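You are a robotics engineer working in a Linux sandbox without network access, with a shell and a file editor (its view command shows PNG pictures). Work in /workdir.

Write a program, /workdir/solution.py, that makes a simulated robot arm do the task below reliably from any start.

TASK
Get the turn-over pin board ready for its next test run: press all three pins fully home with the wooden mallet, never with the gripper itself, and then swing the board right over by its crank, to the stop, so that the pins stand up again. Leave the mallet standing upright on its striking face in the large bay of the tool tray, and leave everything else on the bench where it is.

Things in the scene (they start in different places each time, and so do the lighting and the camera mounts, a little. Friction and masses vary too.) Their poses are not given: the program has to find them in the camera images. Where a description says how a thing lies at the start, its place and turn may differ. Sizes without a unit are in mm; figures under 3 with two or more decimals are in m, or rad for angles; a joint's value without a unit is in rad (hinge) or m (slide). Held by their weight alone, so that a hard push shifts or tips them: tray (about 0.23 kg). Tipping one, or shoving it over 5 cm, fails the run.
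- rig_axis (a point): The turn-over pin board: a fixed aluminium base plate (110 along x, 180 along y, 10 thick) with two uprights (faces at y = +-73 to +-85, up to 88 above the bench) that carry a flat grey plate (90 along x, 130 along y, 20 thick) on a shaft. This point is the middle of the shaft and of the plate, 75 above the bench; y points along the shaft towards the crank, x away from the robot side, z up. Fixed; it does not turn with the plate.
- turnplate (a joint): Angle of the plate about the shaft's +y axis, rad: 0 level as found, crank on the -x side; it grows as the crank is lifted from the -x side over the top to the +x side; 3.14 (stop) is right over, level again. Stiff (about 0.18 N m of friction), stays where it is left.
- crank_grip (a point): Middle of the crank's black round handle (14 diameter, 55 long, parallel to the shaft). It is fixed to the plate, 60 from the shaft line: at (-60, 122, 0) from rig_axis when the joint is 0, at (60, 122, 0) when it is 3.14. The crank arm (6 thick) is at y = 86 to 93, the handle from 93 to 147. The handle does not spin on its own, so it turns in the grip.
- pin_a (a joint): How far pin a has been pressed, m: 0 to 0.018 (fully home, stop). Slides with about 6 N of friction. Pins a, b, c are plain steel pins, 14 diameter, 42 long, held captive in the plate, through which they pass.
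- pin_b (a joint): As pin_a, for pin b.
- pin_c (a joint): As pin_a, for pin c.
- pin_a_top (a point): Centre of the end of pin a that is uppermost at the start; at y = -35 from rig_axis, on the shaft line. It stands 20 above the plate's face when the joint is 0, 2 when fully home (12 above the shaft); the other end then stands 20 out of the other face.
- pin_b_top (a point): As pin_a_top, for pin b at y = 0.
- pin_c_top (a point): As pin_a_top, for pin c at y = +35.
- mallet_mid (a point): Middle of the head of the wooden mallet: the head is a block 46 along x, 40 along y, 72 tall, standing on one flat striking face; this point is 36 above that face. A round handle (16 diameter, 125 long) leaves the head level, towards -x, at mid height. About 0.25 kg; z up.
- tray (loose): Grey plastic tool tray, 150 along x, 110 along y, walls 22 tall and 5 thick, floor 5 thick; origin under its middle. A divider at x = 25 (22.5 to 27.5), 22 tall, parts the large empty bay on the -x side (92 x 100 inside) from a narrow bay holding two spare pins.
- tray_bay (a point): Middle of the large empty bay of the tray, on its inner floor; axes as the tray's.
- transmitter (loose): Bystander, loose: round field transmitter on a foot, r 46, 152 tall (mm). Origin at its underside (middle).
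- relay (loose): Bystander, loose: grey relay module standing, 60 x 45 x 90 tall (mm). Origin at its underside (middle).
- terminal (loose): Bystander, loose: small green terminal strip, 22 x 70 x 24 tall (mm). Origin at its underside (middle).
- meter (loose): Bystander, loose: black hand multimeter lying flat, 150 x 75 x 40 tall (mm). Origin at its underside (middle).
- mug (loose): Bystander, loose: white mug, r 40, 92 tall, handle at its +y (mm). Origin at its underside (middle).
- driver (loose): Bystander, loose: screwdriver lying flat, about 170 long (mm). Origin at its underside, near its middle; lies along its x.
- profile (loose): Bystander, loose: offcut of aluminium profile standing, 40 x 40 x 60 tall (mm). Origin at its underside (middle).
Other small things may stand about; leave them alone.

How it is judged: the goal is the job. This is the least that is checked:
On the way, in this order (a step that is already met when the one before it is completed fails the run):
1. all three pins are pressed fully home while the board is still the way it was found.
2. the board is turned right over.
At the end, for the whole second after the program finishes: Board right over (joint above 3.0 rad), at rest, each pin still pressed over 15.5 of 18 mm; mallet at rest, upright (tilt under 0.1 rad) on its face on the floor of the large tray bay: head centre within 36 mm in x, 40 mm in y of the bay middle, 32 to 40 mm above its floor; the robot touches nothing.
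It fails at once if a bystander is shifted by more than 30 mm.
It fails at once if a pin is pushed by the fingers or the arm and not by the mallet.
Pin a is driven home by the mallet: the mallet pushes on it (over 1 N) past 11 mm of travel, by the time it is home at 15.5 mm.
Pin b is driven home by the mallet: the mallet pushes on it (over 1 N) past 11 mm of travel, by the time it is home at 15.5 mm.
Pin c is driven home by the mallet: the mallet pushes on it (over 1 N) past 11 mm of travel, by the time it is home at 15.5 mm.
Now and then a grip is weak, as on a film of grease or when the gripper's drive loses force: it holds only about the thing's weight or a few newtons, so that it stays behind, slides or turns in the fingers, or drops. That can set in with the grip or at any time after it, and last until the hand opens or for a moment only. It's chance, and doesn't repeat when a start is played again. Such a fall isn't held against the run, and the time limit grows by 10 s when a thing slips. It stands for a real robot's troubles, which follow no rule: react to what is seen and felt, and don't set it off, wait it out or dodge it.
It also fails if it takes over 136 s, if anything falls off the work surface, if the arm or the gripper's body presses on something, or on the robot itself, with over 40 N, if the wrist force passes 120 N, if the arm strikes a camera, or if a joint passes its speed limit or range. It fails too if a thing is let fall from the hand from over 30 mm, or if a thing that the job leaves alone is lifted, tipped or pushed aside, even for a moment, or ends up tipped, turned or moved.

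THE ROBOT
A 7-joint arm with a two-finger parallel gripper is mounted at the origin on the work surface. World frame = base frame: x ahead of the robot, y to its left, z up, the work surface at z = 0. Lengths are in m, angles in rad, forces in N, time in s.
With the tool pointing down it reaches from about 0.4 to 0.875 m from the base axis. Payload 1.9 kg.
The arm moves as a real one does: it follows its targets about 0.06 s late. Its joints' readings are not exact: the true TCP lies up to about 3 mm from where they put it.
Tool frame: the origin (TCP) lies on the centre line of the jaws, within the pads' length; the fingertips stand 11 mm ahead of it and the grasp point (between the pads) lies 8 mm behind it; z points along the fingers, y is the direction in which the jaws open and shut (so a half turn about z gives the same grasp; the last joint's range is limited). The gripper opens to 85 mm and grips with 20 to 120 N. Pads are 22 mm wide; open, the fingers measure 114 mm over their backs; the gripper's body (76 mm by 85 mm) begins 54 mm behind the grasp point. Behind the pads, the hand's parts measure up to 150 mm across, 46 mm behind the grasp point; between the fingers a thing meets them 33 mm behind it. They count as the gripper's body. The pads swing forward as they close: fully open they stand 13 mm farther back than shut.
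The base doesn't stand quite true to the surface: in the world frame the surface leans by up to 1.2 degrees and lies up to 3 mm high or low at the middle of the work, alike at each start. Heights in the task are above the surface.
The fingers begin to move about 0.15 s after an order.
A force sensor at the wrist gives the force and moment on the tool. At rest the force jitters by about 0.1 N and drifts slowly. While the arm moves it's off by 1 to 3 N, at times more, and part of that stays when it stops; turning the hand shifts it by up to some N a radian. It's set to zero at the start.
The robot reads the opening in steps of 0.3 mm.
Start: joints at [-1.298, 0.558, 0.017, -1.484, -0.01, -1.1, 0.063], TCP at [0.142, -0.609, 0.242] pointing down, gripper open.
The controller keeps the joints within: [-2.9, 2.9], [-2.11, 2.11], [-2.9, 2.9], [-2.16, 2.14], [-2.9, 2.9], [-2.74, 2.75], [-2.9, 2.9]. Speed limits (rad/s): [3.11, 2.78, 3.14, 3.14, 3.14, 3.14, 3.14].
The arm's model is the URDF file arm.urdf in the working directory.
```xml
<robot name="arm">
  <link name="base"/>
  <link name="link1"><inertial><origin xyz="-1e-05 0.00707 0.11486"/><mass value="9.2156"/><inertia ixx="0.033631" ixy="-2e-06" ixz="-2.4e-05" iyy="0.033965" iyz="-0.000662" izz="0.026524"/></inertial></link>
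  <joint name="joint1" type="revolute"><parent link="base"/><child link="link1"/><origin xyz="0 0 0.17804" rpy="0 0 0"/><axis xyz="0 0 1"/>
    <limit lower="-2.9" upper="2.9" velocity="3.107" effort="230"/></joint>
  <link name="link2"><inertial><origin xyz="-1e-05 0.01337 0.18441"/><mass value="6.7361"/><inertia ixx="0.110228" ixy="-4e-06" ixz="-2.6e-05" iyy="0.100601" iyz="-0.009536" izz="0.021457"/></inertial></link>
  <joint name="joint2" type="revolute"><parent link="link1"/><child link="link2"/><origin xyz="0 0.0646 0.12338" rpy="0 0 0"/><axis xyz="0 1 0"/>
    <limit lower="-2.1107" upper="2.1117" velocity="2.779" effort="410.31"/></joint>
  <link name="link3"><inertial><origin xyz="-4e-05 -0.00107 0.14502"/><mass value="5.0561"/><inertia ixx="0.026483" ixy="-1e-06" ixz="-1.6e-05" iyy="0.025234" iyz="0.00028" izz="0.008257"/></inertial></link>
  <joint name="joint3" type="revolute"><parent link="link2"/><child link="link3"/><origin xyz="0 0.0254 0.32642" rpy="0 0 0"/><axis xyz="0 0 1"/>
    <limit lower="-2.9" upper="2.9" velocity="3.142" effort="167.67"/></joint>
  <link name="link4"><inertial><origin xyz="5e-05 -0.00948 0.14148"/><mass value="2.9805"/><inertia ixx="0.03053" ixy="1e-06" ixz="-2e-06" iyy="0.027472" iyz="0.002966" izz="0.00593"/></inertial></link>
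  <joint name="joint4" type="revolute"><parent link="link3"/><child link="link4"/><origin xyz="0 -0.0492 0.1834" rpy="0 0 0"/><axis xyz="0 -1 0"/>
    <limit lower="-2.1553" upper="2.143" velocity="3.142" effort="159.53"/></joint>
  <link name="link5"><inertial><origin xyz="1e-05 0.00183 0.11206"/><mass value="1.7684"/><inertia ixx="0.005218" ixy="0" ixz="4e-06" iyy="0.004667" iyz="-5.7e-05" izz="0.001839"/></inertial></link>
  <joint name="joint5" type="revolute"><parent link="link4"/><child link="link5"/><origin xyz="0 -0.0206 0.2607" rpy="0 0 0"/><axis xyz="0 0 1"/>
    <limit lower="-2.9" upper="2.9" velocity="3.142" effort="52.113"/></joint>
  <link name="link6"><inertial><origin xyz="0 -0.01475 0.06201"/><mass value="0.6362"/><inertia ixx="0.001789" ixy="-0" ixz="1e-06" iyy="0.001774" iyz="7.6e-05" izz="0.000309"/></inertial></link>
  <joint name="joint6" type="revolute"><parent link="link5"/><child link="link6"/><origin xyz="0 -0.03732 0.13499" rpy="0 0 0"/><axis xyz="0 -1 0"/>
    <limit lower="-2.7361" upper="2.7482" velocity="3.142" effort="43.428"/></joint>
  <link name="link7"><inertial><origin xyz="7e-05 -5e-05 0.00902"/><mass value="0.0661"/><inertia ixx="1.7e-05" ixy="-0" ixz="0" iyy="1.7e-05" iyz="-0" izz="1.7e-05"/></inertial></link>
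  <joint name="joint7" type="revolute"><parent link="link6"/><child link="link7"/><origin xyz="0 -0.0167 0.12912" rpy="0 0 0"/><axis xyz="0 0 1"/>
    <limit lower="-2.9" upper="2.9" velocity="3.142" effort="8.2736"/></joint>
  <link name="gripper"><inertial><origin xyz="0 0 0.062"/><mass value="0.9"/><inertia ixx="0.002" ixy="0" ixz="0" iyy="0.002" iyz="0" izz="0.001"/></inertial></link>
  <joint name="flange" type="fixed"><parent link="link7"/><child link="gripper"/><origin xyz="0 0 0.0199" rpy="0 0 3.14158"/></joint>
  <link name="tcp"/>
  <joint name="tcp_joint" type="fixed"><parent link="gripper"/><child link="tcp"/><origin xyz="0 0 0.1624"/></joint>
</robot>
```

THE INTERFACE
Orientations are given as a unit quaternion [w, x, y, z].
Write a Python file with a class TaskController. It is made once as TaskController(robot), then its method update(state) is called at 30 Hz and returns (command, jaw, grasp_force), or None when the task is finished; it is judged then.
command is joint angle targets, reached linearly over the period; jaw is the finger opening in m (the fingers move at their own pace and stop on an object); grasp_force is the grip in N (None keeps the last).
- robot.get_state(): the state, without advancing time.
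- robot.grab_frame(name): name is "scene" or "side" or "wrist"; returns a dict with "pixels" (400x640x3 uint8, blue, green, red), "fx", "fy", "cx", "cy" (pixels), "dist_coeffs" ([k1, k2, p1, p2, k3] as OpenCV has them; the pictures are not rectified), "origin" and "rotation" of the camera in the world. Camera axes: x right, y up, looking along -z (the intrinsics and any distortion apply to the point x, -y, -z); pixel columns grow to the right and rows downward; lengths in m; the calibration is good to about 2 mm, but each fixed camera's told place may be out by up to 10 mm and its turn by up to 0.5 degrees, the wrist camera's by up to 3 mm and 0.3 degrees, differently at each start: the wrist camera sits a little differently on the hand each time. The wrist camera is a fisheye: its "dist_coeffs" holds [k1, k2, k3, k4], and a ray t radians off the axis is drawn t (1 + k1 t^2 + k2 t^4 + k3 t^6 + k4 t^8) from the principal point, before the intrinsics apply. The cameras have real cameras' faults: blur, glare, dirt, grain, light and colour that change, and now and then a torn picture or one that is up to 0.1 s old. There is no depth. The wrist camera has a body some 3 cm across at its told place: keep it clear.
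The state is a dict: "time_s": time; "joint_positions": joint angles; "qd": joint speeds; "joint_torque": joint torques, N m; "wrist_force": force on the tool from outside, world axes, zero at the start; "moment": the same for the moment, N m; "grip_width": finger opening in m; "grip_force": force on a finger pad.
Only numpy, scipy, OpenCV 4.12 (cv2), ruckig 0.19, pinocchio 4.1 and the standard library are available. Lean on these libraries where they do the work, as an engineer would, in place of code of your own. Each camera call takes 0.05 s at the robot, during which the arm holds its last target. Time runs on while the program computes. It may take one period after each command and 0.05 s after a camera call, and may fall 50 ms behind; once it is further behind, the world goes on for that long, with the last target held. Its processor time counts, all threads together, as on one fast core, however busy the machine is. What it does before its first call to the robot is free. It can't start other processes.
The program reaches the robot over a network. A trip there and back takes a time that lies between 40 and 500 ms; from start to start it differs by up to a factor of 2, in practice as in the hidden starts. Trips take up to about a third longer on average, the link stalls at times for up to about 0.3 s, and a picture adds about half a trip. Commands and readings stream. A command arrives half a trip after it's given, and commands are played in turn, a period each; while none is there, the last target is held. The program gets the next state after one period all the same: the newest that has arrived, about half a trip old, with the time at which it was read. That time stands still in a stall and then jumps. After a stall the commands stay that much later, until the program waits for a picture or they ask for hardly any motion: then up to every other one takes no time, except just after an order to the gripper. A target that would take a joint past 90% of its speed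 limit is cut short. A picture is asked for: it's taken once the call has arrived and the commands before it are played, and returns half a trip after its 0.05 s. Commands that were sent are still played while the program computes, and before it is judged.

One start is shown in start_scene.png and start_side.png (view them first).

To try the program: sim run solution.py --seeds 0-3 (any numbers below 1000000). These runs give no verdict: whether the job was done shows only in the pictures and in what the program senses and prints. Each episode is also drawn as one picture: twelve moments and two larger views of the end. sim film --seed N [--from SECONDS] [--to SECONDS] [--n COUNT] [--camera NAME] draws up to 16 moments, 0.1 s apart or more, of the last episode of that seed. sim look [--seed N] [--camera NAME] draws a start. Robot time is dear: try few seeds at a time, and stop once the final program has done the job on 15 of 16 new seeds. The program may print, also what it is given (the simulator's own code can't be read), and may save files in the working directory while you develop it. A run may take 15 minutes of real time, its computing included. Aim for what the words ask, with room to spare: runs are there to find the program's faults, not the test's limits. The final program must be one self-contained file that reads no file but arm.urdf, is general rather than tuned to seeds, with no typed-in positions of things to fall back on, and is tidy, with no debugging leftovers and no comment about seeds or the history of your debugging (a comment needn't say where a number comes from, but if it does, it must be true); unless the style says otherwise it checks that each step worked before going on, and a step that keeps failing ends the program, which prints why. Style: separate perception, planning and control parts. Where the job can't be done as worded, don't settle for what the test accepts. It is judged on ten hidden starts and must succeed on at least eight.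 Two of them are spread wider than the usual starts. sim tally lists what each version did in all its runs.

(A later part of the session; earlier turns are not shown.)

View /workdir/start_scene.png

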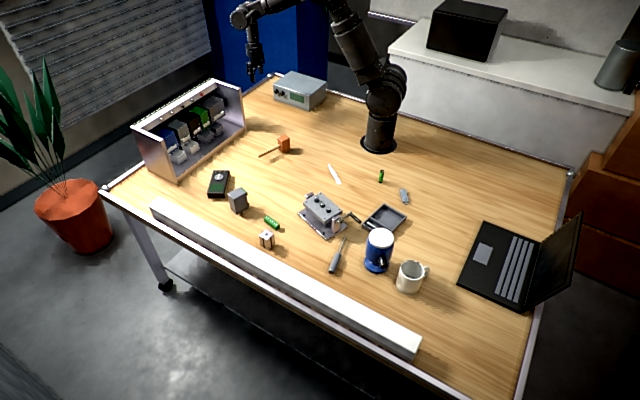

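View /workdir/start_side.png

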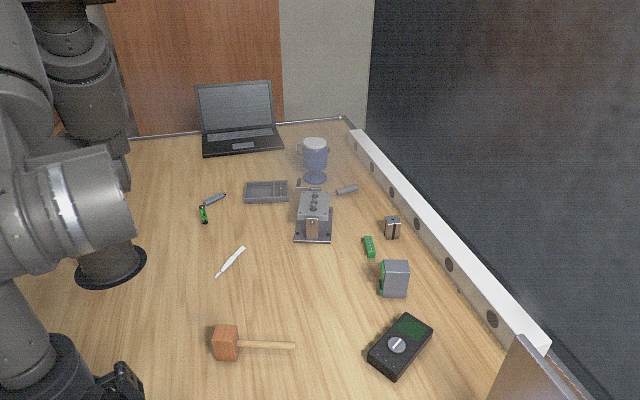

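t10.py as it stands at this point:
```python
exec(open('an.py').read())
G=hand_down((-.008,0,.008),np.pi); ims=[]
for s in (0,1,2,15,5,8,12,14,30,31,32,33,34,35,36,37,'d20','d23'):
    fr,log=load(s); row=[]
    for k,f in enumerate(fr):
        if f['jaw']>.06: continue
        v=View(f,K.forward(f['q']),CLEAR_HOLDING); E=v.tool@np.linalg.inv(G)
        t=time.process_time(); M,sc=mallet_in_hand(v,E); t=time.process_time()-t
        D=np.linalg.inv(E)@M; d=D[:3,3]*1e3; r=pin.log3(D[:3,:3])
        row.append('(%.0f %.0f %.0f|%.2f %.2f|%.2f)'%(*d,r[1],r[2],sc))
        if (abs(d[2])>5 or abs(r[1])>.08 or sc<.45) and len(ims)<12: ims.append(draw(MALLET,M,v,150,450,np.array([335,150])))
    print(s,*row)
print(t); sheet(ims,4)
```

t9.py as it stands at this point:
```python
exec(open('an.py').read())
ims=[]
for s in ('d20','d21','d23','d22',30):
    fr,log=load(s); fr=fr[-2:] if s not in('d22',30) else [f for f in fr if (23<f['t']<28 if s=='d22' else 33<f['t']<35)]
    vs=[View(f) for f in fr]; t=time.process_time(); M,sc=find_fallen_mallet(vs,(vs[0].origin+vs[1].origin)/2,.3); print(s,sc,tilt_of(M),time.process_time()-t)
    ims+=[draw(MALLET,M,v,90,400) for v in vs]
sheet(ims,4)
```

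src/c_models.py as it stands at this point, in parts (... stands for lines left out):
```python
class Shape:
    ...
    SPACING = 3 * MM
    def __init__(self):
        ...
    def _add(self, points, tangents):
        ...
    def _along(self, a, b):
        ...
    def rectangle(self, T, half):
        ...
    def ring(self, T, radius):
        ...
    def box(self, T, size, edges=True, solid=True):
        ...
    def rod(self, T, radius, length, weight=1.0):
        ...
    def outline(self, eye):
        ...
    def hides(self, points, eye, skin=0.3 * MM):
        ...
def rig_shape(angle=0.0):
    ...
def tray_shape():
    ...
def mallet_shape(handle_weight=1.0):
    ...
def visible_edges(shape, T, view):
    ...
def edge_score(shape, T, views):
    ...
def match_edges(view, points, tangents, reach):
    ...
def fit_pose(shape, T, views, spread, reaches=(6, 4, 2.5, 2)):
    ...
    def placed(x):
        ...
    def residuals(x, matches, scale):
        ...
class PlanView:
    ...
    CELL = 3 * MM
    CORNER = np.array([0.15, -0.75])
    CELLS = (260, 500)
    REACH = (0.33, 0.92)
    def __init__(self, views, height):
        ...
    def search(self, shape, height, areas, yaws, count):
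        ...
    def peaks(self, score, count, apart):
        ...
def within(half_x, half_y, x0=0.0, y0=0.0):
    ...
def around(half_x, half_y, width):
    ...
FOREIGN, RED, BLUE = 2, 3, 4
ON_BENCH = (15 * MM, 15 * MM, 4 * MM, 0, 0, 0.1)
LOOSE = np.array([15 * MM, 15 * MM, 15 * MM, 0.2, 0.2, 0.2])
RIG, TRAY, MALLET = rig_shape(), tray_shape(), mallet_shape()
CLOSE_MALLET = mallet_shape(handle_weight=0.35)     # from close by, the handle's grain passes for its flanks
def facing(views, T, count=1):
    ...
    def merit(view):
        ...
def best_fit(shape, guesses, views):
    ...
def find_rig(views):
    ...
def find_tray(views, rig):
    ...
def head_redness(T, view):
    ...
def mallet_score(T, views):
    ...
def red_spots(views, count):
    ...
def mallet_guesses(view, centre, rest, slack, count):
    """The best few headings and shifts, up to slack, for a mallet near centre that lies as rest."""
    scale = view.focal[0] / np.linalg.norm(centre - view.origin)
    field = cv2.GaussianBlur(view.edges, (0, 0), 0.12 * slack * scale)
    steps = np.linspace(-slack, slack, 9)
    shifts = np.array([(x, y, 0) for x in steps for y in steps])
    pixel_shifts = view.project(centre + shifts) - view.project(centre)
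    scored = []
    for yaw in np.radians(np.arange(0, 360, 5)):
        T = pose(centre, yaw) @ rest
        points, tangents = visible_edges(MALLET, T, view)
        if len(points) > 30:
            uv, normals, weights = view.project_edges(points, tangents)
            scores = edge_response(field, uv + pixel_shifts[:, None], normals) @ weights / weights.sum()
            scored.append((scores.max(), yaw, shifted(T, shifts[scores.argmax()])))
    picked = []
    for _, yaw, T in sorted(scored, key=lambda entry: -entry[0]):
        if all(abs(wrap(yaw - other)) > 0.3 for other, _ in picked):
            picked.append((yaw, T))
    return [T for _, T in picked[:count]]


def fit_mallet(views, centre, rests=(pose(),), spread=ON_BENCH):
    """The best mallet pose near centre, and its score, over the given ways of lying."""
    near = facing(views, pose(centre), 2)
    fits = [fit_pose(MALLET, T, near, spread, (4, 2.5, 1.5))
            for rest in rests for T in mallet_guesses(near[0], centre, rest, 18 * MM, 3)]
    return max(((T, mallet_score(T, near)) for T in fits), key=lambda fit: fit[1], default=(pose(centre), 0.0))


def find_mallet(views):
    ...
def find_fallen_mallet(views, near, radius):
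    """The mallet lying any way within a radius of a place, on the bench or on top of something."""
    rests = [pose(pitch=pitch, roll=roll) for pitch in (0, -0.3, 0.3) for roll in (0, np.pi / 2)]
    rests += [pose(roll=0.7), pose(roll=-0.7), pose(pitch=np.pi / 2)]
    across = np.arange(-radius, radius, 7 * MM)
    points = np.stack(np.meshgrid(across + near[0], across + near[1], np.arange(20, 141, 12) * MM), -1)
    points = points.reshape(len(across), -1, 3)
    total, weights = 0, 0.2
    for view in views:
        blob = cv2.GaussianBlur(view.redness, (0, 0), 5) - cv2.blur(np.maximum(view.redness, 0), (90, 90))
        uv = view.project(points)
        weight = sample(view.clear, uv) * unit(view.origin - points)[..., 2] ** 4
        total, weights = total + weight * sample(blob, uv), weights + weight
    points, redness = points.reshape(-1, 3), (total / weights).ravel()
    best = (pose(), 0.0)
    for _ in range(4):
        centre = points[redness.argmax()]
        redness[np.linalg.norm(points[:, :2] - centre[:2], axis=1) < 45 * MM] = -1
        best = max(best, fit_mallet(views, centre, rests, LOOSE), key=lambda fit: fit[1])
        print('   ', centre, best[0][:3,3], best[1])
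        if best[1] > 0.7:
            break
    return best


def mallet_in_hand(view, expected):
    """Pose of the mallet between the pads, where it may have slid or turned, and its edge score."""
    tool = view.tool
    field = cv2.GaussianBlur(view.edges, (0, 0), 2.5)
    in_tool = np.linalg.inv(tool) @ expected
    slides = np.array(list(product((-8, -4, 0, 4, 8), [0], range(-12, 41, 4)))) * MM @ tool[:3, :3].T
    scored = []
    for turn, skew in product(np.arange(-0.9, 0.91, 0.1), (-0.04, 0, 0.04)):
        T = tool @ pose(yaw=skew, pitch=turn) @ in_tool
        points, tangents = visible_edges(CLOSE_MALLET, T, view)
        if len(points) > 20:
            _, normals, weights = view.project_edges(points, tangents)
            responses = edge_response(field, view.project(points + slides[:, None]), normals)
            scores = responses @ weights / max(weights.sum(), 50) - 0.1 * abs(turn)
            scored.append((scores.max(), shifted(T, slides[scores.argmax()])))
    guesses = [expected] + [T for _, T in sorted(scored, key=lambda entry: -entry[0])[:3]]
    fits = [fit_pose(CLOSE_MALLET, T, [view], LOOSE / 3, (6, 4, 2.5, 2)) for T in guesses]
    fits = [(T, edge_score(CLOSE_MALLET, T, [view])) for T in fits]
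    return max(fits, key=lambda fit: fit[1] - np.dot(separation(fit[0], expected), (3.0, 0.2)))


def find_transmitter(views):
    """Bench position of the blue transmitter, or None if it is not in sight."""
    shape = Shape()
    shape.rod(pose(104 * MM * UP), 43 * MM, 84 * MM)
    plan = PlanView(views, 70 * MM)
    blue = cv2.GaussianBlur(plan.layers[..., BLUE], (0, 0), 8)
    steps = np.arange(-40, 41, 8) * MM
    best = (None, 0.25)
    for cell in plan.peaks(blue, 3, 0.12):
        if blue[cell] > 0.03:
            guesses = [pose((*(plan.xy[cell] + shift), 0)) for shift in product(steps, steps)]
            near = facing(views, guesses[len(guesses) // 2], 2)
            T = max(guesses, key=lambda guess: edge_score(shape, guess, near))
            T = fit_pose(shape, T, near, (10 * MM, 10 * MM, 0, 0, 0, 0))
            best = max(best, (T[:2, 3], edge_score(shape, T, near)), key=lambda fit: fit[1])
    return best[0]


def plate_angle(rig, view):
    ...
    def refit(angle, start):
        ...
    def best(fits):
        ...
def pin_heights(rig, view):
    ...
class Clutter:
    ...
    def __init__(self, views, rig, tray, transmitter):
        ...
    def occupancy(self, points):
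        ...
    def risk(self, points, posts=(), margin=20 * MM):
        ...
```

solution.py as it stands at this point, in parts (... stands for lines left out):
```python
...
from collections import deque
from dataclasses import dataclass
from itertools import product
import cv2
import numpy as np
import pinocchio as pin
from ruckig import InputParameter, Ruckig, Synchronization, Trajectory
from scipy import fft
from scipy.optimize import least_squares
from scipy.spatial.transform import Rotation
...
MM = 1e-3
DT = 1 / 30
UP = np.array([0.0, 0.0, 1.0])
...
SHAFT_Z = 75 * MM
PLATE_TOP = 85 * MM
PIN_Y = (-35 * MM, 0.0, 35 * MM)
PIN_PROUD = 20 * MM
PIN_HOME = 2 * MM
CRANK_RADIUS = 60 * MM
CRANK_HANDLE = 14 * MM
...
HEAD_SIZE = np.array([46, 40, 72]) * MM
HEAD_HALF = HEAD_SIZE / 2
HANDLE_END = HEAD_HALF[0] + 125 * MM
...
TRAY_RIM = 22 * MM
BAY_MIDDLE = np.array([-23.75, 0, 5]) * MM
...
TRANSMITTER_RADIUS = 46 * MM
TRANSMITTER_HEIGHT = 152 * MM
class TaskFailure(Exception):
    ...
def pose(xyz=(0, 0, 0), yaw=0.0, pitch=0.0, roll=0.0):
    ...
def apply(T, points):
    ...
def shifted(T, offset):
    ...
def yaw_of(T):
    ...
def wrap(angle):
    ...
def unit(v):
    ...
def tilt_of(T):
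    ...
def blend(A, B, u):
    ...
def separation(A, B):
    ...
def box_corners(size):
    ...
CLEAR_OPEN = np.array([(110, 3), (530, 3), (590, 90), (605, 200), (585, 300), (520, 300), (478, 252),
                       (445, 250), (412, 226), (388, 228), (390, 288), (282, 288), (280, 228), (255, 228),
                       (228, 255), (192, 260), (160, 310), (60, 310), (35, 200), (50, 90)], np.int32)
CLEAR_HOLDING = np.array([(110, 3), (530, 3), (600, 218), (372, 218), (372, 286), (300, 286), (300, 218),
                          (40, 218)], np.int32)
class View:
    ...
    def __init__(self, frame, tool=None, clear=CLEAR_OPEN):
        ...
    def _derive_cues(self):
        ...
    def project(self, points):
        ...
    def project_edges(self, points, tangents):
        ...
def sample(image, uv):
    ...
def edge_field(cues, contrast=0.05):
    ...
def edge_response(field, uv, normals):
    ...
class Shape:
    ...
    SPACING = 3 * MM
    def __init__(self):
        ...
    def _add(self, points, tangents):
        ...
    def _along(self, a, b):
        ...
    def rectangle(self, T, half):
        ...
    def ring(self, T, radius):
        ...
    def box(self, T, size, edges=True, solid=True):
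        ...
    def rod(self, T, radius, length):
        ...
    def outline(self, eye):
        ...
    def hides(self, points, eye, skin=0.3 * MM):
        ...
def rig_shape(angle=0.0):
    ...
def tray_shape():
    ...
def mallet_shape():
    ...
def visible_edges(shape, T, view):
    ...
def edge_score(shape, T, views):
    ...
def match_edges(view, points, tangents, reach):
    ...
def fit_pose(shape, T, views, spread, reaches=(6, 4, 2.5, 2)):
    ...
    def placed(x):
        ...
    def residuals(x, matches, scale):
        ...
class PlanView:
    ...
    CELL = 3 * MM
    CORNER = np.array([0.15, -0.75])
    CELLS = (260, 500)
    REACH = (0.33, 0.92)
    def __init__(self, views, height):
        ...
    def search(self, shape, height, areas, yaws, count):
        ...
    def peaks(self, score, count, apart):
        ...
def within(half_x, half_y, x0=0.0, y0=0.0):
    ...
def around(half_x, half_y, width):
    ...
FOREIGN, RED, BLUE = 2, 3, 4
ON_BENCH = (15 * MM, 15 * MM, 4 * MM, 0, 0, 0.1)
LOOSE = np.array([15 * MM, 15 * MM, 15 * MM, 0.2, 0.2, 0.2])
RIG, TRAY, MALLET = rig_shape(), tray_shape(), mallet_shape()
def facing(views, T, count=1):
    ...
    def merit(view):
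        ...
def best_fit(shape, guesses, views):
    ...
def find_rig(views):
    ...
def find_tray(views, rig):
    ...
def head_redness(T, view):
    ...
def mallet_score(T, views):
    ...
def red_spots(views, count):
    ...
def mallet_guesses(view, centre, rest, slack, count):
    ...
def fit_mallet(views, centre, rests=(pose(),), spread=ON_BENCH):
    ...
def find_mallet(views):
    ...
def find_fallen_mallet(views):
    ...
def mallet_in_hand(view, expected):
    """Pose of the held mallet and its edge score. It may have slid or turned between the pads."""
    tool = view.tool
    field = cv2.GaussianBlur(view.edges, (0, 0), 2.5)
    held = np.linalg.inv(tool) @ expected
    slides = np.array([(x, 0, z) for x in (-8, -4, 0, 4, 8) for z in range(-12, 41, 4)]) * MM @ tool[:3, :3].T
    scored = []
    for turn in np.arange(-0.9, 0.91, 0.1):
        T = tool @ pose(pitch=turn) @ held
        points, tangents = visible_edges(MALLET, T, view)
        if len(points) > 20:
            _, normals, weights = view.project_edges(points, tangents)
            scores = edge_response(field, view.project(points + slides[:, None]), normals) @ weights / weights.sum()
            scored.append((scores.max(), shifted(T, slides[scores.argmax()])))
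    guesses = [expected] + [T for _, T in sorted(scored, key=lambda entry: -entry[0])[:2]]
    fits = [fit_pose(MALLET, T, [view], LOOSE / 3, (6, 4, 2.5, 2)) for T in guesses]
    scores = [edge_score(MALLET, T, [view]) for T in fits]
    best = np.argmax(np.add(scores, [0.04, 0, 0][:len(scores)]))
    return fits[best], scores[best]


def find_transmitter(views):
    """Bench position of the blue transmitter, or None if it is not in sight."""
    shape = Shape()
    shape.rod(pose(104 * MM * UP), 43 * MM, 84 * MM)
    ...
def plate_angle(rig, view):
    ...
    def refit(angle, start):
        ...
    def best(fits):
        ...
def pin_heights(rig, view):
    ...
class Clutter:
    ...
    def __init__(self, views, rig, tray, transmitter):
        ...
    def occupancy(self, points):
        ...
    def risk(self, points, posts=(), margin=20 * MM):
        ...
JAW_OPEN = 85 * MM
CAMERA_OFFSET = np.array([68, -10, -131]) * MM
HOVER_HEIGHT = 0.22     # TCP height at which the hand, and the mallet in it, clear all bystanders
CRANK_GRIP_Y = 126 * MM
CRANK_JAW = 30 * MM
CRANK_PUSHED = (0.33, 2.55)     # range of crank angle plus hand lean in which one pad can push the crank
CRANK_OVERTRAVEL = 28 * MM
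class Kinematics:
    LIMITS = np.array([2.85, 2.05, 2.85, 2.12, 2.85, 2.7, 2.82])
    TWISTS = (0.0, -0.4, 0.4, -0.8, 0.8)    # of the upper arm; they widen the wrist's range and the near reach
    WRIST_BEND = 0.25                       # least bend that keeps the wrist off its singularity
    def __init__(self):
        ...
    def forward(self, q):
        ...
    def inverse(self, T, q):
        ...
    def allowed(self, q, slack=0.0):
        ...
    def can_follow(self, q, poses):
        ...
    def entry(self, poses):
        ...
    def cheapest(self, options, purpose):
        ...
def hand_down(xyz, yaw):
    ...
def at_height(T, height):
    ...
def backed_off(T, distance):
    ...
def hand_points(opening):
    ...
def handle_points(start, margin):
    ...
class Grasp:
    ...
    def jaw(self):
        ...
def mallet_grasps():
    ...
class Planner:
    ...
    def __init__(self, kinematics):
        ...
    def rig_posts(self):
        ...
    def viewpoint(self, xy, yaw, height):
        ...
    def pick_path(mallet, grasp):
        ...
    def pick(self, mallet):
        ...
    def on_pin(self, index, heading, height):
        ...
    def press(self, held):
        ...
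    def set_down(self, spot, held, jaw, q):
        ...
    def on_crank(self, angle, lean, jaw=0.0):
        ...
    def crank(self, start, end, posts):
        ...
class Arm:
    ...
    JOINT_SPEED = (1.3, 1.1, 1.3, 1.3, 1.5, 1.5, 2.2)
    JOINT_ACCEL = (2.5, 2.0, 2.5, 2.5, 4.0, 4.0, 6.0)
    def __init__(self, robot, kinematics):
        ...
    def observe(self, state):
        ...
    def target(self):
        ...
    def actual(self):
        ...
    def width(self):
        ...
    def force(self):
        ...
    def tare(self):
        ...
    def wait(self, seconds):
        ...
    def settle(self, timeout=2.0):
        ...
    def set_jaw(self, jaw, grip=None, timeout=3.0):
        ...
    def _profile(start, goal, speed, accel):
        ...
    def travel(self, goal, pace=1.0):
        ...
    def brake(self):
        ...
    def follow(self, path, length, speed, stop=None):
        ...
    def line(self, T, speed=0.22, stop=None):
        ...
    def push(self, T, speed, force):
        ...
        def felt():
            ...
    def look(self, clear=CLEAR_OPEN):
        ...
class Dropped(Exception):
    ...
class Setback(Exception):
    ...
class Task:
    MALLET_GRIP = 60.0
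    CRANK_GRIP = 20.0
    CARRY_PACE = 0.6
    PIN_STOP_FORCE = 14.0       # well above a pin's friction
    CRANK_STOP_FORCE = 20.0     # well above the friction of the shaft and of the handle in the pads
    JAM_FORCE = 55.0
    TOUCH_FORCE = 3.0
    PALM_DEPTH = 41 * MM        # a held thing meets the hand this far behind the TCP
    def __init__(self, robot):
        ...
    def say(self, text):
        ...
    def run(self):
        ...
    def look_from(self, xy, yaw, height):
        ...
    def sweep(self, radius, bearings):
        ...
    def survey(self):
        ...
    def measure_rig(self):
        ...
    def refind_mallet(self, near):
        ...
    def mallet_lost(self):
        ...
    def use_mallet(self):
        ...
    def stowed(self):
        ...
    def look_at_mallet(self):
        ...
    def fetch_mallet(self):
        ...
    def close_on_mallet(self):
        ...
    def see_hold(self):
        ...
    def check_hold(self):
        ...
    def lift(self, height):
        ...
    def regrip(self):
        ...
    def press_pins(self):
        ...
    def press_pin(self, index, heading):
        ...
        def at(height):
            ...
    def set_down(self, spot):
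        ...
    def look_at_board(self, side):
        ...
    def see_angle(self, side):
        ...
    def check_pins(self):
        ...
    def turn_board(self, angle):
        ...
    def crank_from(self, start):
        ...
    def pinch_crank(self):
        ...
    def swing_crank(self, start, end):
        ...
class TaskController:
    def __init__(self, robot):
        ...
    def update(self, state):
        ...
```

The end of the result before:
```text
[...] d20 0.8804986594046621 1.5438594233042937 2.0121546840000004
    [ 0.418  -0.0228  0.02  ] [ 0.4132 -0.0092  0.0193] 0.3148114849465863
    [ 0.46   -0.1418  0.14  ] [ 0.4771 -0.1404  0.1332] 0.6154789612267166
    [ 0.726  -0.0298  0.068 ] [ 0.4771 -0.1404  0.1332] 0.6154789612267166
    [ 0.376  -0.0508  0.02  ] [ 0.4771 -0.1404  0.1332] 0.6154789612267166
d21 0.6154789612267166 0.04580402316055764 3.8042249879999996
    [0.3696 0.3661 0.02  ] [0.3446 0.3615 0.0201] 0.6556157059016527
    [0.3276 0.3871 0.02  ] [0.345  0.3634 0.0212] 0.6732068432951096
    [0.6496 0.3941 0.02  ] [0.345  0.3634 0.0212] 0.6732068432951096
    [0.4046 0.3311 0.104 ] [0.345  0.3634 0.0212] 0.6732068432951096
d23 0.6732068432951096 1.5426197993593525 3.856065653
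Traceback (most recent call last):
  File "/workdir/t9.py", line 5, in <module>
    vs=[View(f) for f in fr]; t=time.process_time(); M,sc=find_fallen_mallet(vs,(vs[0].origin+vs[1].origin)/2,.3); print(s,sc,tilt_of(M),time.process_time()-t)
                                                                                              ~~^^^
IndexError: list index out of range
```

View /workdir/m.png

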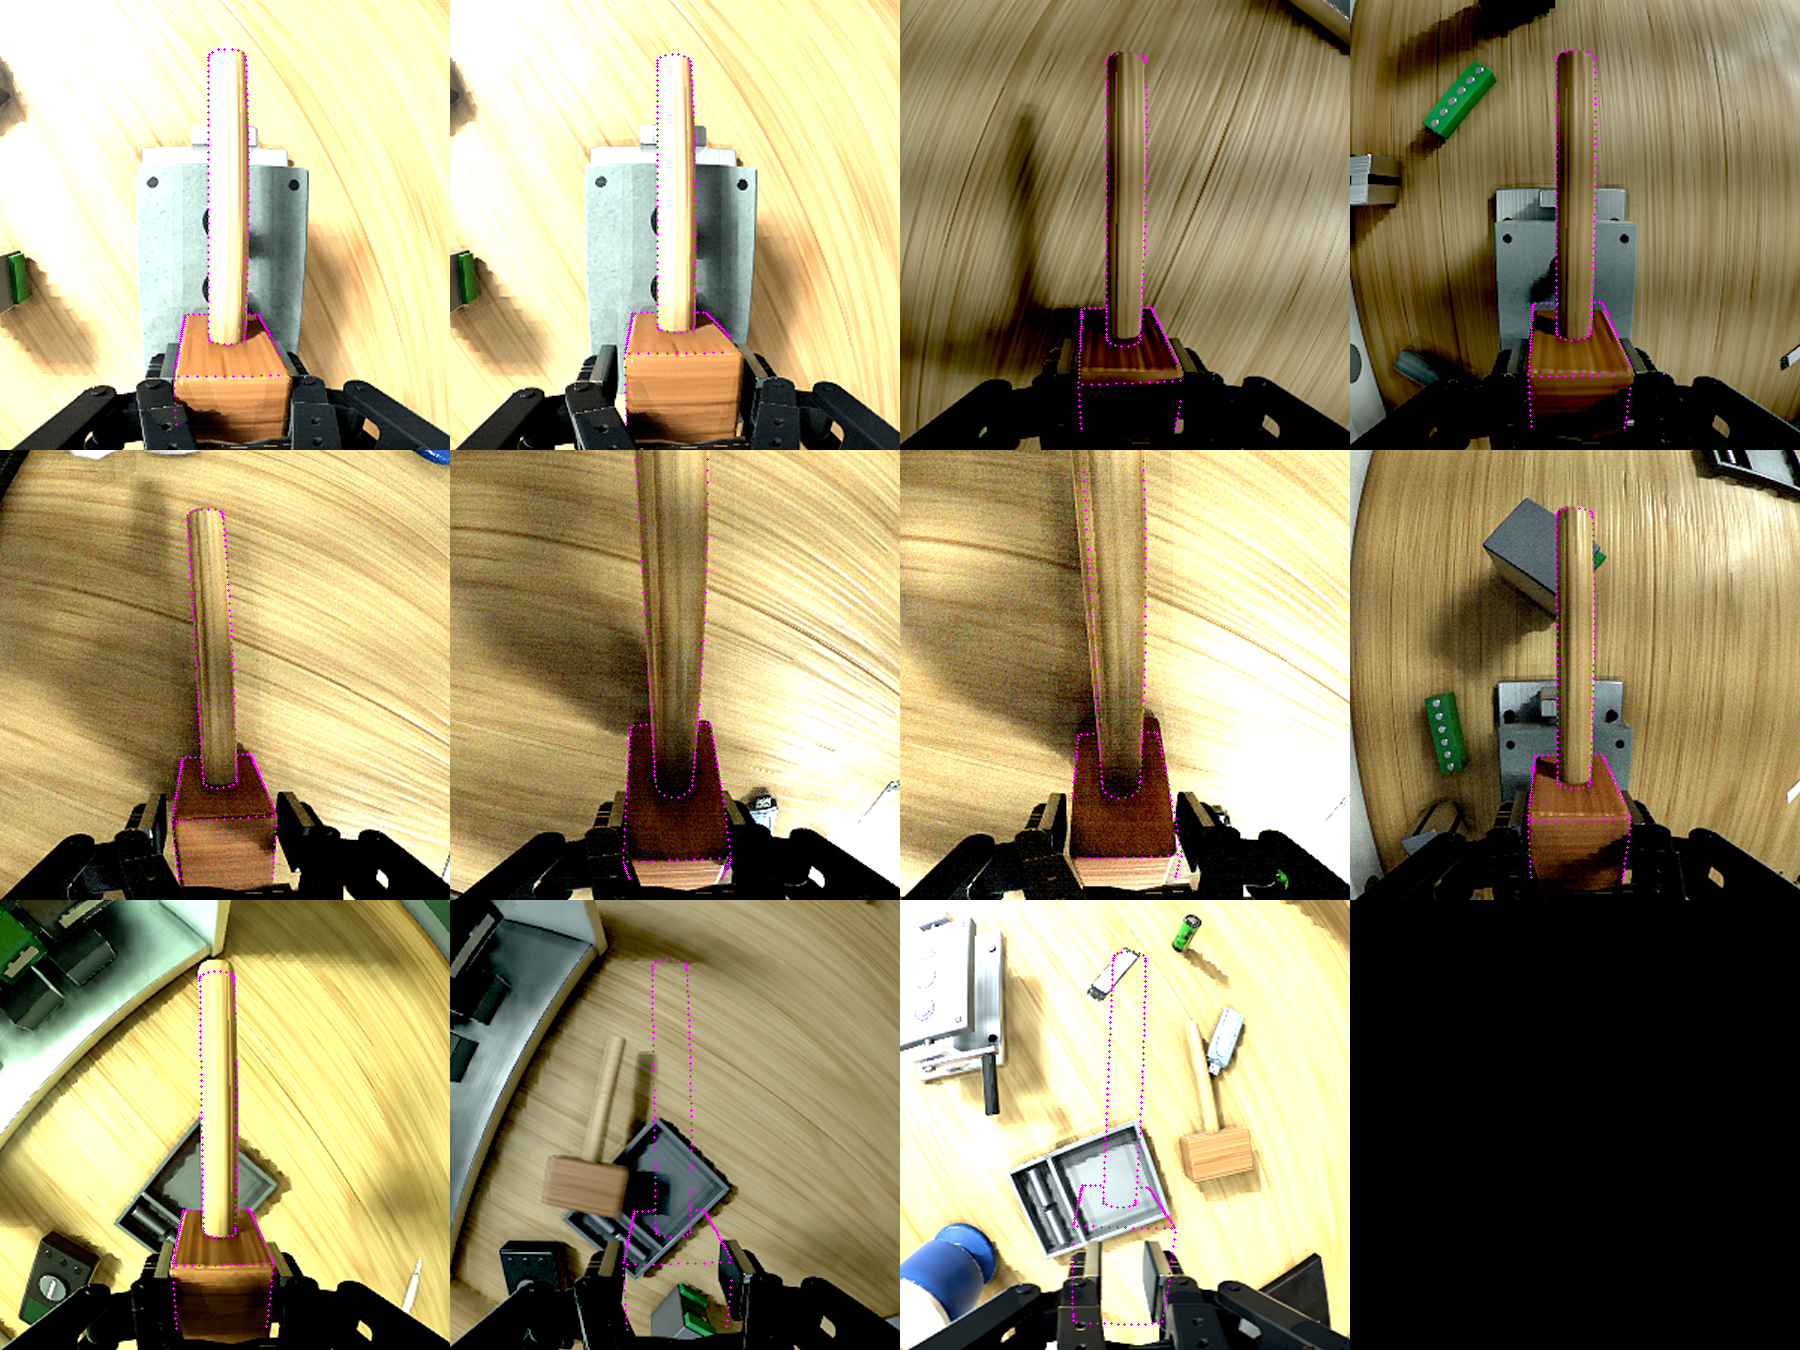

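```bash
cd /workdir; python3 - <<'E'
s=open('src/c_models.py').read()
a=s.index("    fits = [fit_pose(CLOSE_MALLET"); b=s.index("def find_transmitter")
s=s[:a]+'''    fits = [fit_pose(MALLET, T, [view], LOOSE / 3, (6, 4, 2.5, 2)) for T in guesses]
    best = max(fits, key=lambda T: edge_score(CLOSE_MALLET, T, [view]) - np.dot(separation(T, expected), (3, 0.2)))
    if separation(best, expected)[1] < 0.13:    # too small a turn to tell from the fit's noise
        level = pose(best[:3, 3], wrap(yaw_of(best) - yaw_of(expected)))
        level[:3, :3] = level[:3, :3] @ expected[:3, :3]
        best = fit_pose(MALLET, level, [view], (5 * MM, 5 * MM, 5 * MM, 0, 0, 0.03), (4, 2.5, 2))
    return best, edge_score(MALLET, best, [view])


'''+s[b:]
s=s.replace('''    picked = []
    for _, yaw, T in sorted(scored, key=lambda entry: -entry[0]):
        if all(abs(wrap(yaw - other)) > 0.3 for other, _ in picked):
            picked.append((yaw, T))
    return [T for _, T in picked[:count]]
''','''    picked = []
    for score, yaw, T in sorted(scored, key=lambda entry: -entry[0]):
        if len(picked) < count and all(abs(wrap(yaw - other)) > 0.3 for _, other, _ in picked):
            picked.append((score, yaw, T))
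    return [(score + 0.4 * head_redness(T, view), T) for score, _, T in picked]
''').replace('"""The best few headings and shifts, up to slack, for a mallet near centre that lies as rest."""','"""The best few (score, pose) over headings and shifts up to slack, for a mallet that lies as rest."""')
a=s.index("    fits = [fit_pose(MALLET, T, near, spread"); b=s.index("    return max(((T, mallet_score")
s=s[:a]+'''    guesses = [guess for rest in rests for guess in mallet_guesses(near[0], centre, rest, 18 * MM, 3)]
    fits = [fit_pose(MALLET, T, near, spread, (4, 2.5, 1.5))
            for _, T in sorted(guesses, key=lambda guess: -guess[0])[:10]]
'''+s[b:]
s=s.replace("        if best[1] > 0.7:","        if best[1] > 0.6:")
open('src/c_models.py','w').write(s)
E
python3 t10.py; sed -i 's/23<f\[.t.\]<28/23<f["t"]<30/' t9.py; python3 t9.py;  OMP_NUM_THREADS=1 python3 - <<'E'
exec(open('an.py').read())
for s in (0,1,2,15,5,8,12,14,30,31,32,33,34,35,36,37,'d20','d21','d22','d23'):
    fr,log=load(s); vs=[View(f) for f in fr[:3]]; M,sc=find_mallet(vs)
    k=5 if s!=35 else 9; v=View(fr[k]); M2,s2=fit_mallet([v],M[:3,3],spread=np.multiply(ON_BENCH, (1, 1, 0.2, 1, 1, 1)))
    print(s,round(sc,2),round(s2,2),np.round((M2-M)[:3,3]*1e3,1),round(M[2,3]*1e3,1),round(wrap(yaw_of(M2)-yaw_of(M)),3))
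E
```

View /workdir/m.png

```text
0 (1 1 1|-0.00 -0.00|0.47) (1 1 0|0.00 -0.00|0.56) (-0 0 8|-0.00 0.00|0.63) (-5 1 12|-0.13 -0.00|0.71) (1 1 -2|0.00 -0.00|0.66) (0 1 -1|-0.00 -0.00|0.66) (0 1 -1|0.00 -0.00|0.63) (0 1 -1|0.00 -0.00|0.58)
1 (-0 -2 3|-0.00 0.00|0.65) (-4 -2 2|0.00 -0.01|0.73) (-2 -2 3|-0.00 -0.01|0.75) (-2 -2 2|-0.00 -0.01|0.74) (-1 -2 2|-0.00 -0.01|0.74) (0 -2 3|0.00 -0.00|0.69)
2 (2 -1 -1|0.00 -0.01|0.59) (3 -1 -2|-0.00 -0.01|0.71) (2 -0 -1|0.00 -0.01|0.73) (2 0 -1|0.00 -0.01|0.70) (3 0 -2|0.00 -0.01|0.69) (2 2 -4|0.00 -0.01|0.70)
15 (2 -3 1|-0.00 -0.00|0.62) (3 -3 -1|0.00 -0.00|0.65) (2 -3 -0|-0.00 -0.00|0.67) (2 -3 -1|-0.00 -0.00|0.65) (3 -3 -1|0.00 0.00|0.65) (2 -3 0|0.00 -0.00|0.67)
5 (2 1 4|-0.00 -0.00|0.65) (1 -0 3|0.00 -0.01|0.57) (3 1 3|-0.00 -0.01|0.63) (3 0 3|-0.00 -0.00|0.61) (3 1 3|-0.00 -0.01|0.62) (3 -0 2|0.00 0.00|0.61)
8 (2 -1 1|-0.00 0.00|0.66) (0 -2 2|0.00 0.00|0.66) (1 -1 2|-0.00 -0.00|0.69) (1 -1 2|0.00 0.00|0.66) (0 -1 2|0.00 -0.00|0.62) (2 -1 -1|0.00 -0.00|0.68)
12 (3 1 -1|0.00 0.00|0.58) (3 -0 2|-0.00 0.00|0.61) (1 0 2|0.00 0.00|0.63) (3 1 -1|0.00 0.00|0.65) (2 0 0|0.00 0.00|0.66) (2 1 4|0.00 -0.00|0.64)
14 (1 0 0|0.00 -0.01|0.53) (-0 -0 -1|0.00 -0.01|0.69) (-1 1 -0|-0.00 -0.00|0.71) (-1 0 -0|-0.00 -0.00|0.70) (-1 1 -0|-0.00 -0.01|0.68) (-1 0 -1|-0.00 -0.00|0.66)
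30 (1 0 -0|0.00 0.04|0.58) (2 -1 -3|0.00 0.06|0.59) (-7 -0 1|0.56 0.04|0.70) (-6 -1 2|0.48 0.04|0.58) (2 0 -1|0.00 -0.00|0.61) (2 -0 -2|-0.00 0.00|0.63) (0 0 -1|0.00 0.00|0.68) (1 0 -2|0.00 0.00|0.64) (1 0 -3|-0.00 -0.00|0.65) (1 1 -1|0.00 0.00|0.71)
31 (3 1 -1|-0.00 -0.01|0.64) (6 1 1|0.00 -0.00|0.71) (3 2 -0|-0.00 -0.00|0.66) (3 2 -0|-0.00 -0.01|0.66) (3 2 -1|-0.00 -0.00|0.65) (5 3 1|0.00 -0.00|0.73)
32 (3 -1 -3|0.00 -0.00|0.70) (4 -1 -2|0.00 -0.01|0.68) (2 -1 -1|-0.00 -0.00|0.66) (3 -1 -2|-0.00 -0.01|0.71) (3 -1 -2|-0.00 -0.01|0.67) (3 -1 -3|0.00 -0.01|0.69)
33 (1 -1 4|-0.00 0.00|0.64) (2 -1 2|0.00 0.01|0.63) (0 -0 2|0.00 0.01|0.68) (1 -0 2|0.00 0.01|0.64) (1 -0 2|0.00 0.01|0.61) (2 1 2|-0.00 0.01|0.62)
34 (3 -2 1|-0.00 0.01|0.74) (3 -1 -1|-0.00 0.01|0.68) (3 -1 -0|0.00 0.01|0.69) (4 -2 -0|0.00 0.02|0.68) (3 -2 1|0.00 0.01|0.63) (2 -2 -5|-0.00 0.01|0.70)
35 (2 0 -1|0.00 -0.00|0.59) (-1 1 -1|0.00 -0.01|0.56) (1 0 -0|-0.00 -0.00|0.58) (-0 1 -2|0.00 -0.00|0.64) (0 1 -2|-0.00 -0.00|0.63) (-1 1 -1|0.00 0.00|0.64)
36 (2 1 2|0.00 -0.00|0.64) (1 1 4|0.00 -0.00|0.71) (-0 1 5|-0.00 -0.00|0.72) (-0 1 5|-0.00 -0.00|0.72) (-0 1 4|-0.00 -0.00|0.72) (0 1 4|-0.00 -0.00|0.73)
37 (2 -1 2|-0.00 -0.02|0.58) (4 -2 0|0.00 -0.01|0.63) (2 -2 0|-0.00 -0.02|0.67) (2 -2 1|-0.00 -0.02|0.65) (3 -1 0|-0.00 -0.01|0.62) (3 -1 0|-0.00 -0.01|0.60)
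d20 (3 -1 0|-0.00 0.00|0.70) (3 -0 -2|-0.00 0.00|0.71) (3 0 -2|0.00 0.00|0.73) (3 -0 -2|0.00 0.00|0.68) (3 0 -2|0.00 0.00|0.70) (0 -0 2|-0.00 0.02|0.05)
d23 (1 0 1|0.00 -0.01|0.56) (2 1 -1|0.00 -0.01|0.63) (0 -0 0|-0.00 -0.01|0.66) (1 0 -0|-0.00 -0.01|0.63) (1 -0 -0|-0.00 -0.01|0.60) (-9 -0 -12|-0.00 -0.04|0.07)
0.13361101899999994
    [ 0.4955 -0.5423  0.104 ] [ 0.5024 -0.5431  0.1034] 0.42833908070074744
    [ 0.5375 -0.5633  0.02  ] [ 0.5173 -0.5666  0.0206] 0.8804986594046621
d20 0.8804986594046621 1.5438594233042937 1.4164882309999998
    [ 0.418  -0.0228  0.02  ] [ 0.4132 -0.0092  0.0193] 0.3148114849465863
    [ 0.46   -0.1418  0.14  ] [ 0.4771 -0.1404  0.1332] 0.6154789612267166
d21 0.6154789612267166 0.04580402316055764 1.4501059930000002
    [0.3696 0.3661 0.02  ] [0.3446 0.3615 0.0201] 0.6556157059016527
d23 0.6556157059016527 1.5481103448191744 0.7041391639999999
    [0.3538 0.4899 0.02  ] [0.3538 0.5052 0.0196] 1.0092960929792683
d22 1.0092960929792683 1.5478084355018353 0.7009565000000002
    [0.3615 0.3722 0.044 ] [0.36   0.3709 0.0329] 0.8896460189634386
30 0.8896460189634386 0.017896300669486574 0.6936776980000001
0 0.76 0.71 [ 1.7 -1.  -0.3] 35.7 0.021
1 0.78 0.96 [-2.3 -4.  -0.4] 32.3 0.006
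2 0.63 0.69 [ 3.9 -4.  -0.4] 39.7 0.001
15 0.87 0.94 [ 5.2 -2.  -0.3] 36.4 0.015
5 0.96 0.96 [-3.1 -3.3 -0.1] 30.2 0.022
8 0.78 0.79 [-1.3 -2.5 -0.3] 33.5 0.011
12 0.93 1.07 [ 1.8  0.2 -0.3] 35.3 -0.015
14 0.96 1.0 [ 0.4 -2.1 -0.4] 35.4 -0.008
30 0.86 0.78 [-1.7  0.3 -0.3] 34.9 -0.039
31 0.76 0.83 [-1.5  3.6 -0.5] 35.8 0.007
32 0.91 1.04 [-0.7 -1.9 -0.3] 36.5 -0.001
33 1.01 0.96 [-1.1  4.7 -0.2] 34.0 -0.026
34 0.84 0.86 [-0.3 -2.9 -0.2] 35.4 -0.004
35 0.62 0.64 [ 1.3 -2.2 -0.3] 35.9 -0.011
36 0.8 1.0 [-0.5  0.9 -0.5] 35.1 -0.114
37 0.86 0.78 [ 2.3  1.1 -0.3] 34.6 -0.006
d20 1.03 1.08 [ 0.7 -1.3 -0.3] 36.6 -0.001
d21 0.91 0.96 [-0.9  0.4 -0.4] 34.9 -0.005
d22 1.09 1.08 [ 0.2 -0.3 -0.5] 33.1 -0.0
d23 0.87 0.84 [ 1.1  0.5 -0.4] 38.8 0.008
```

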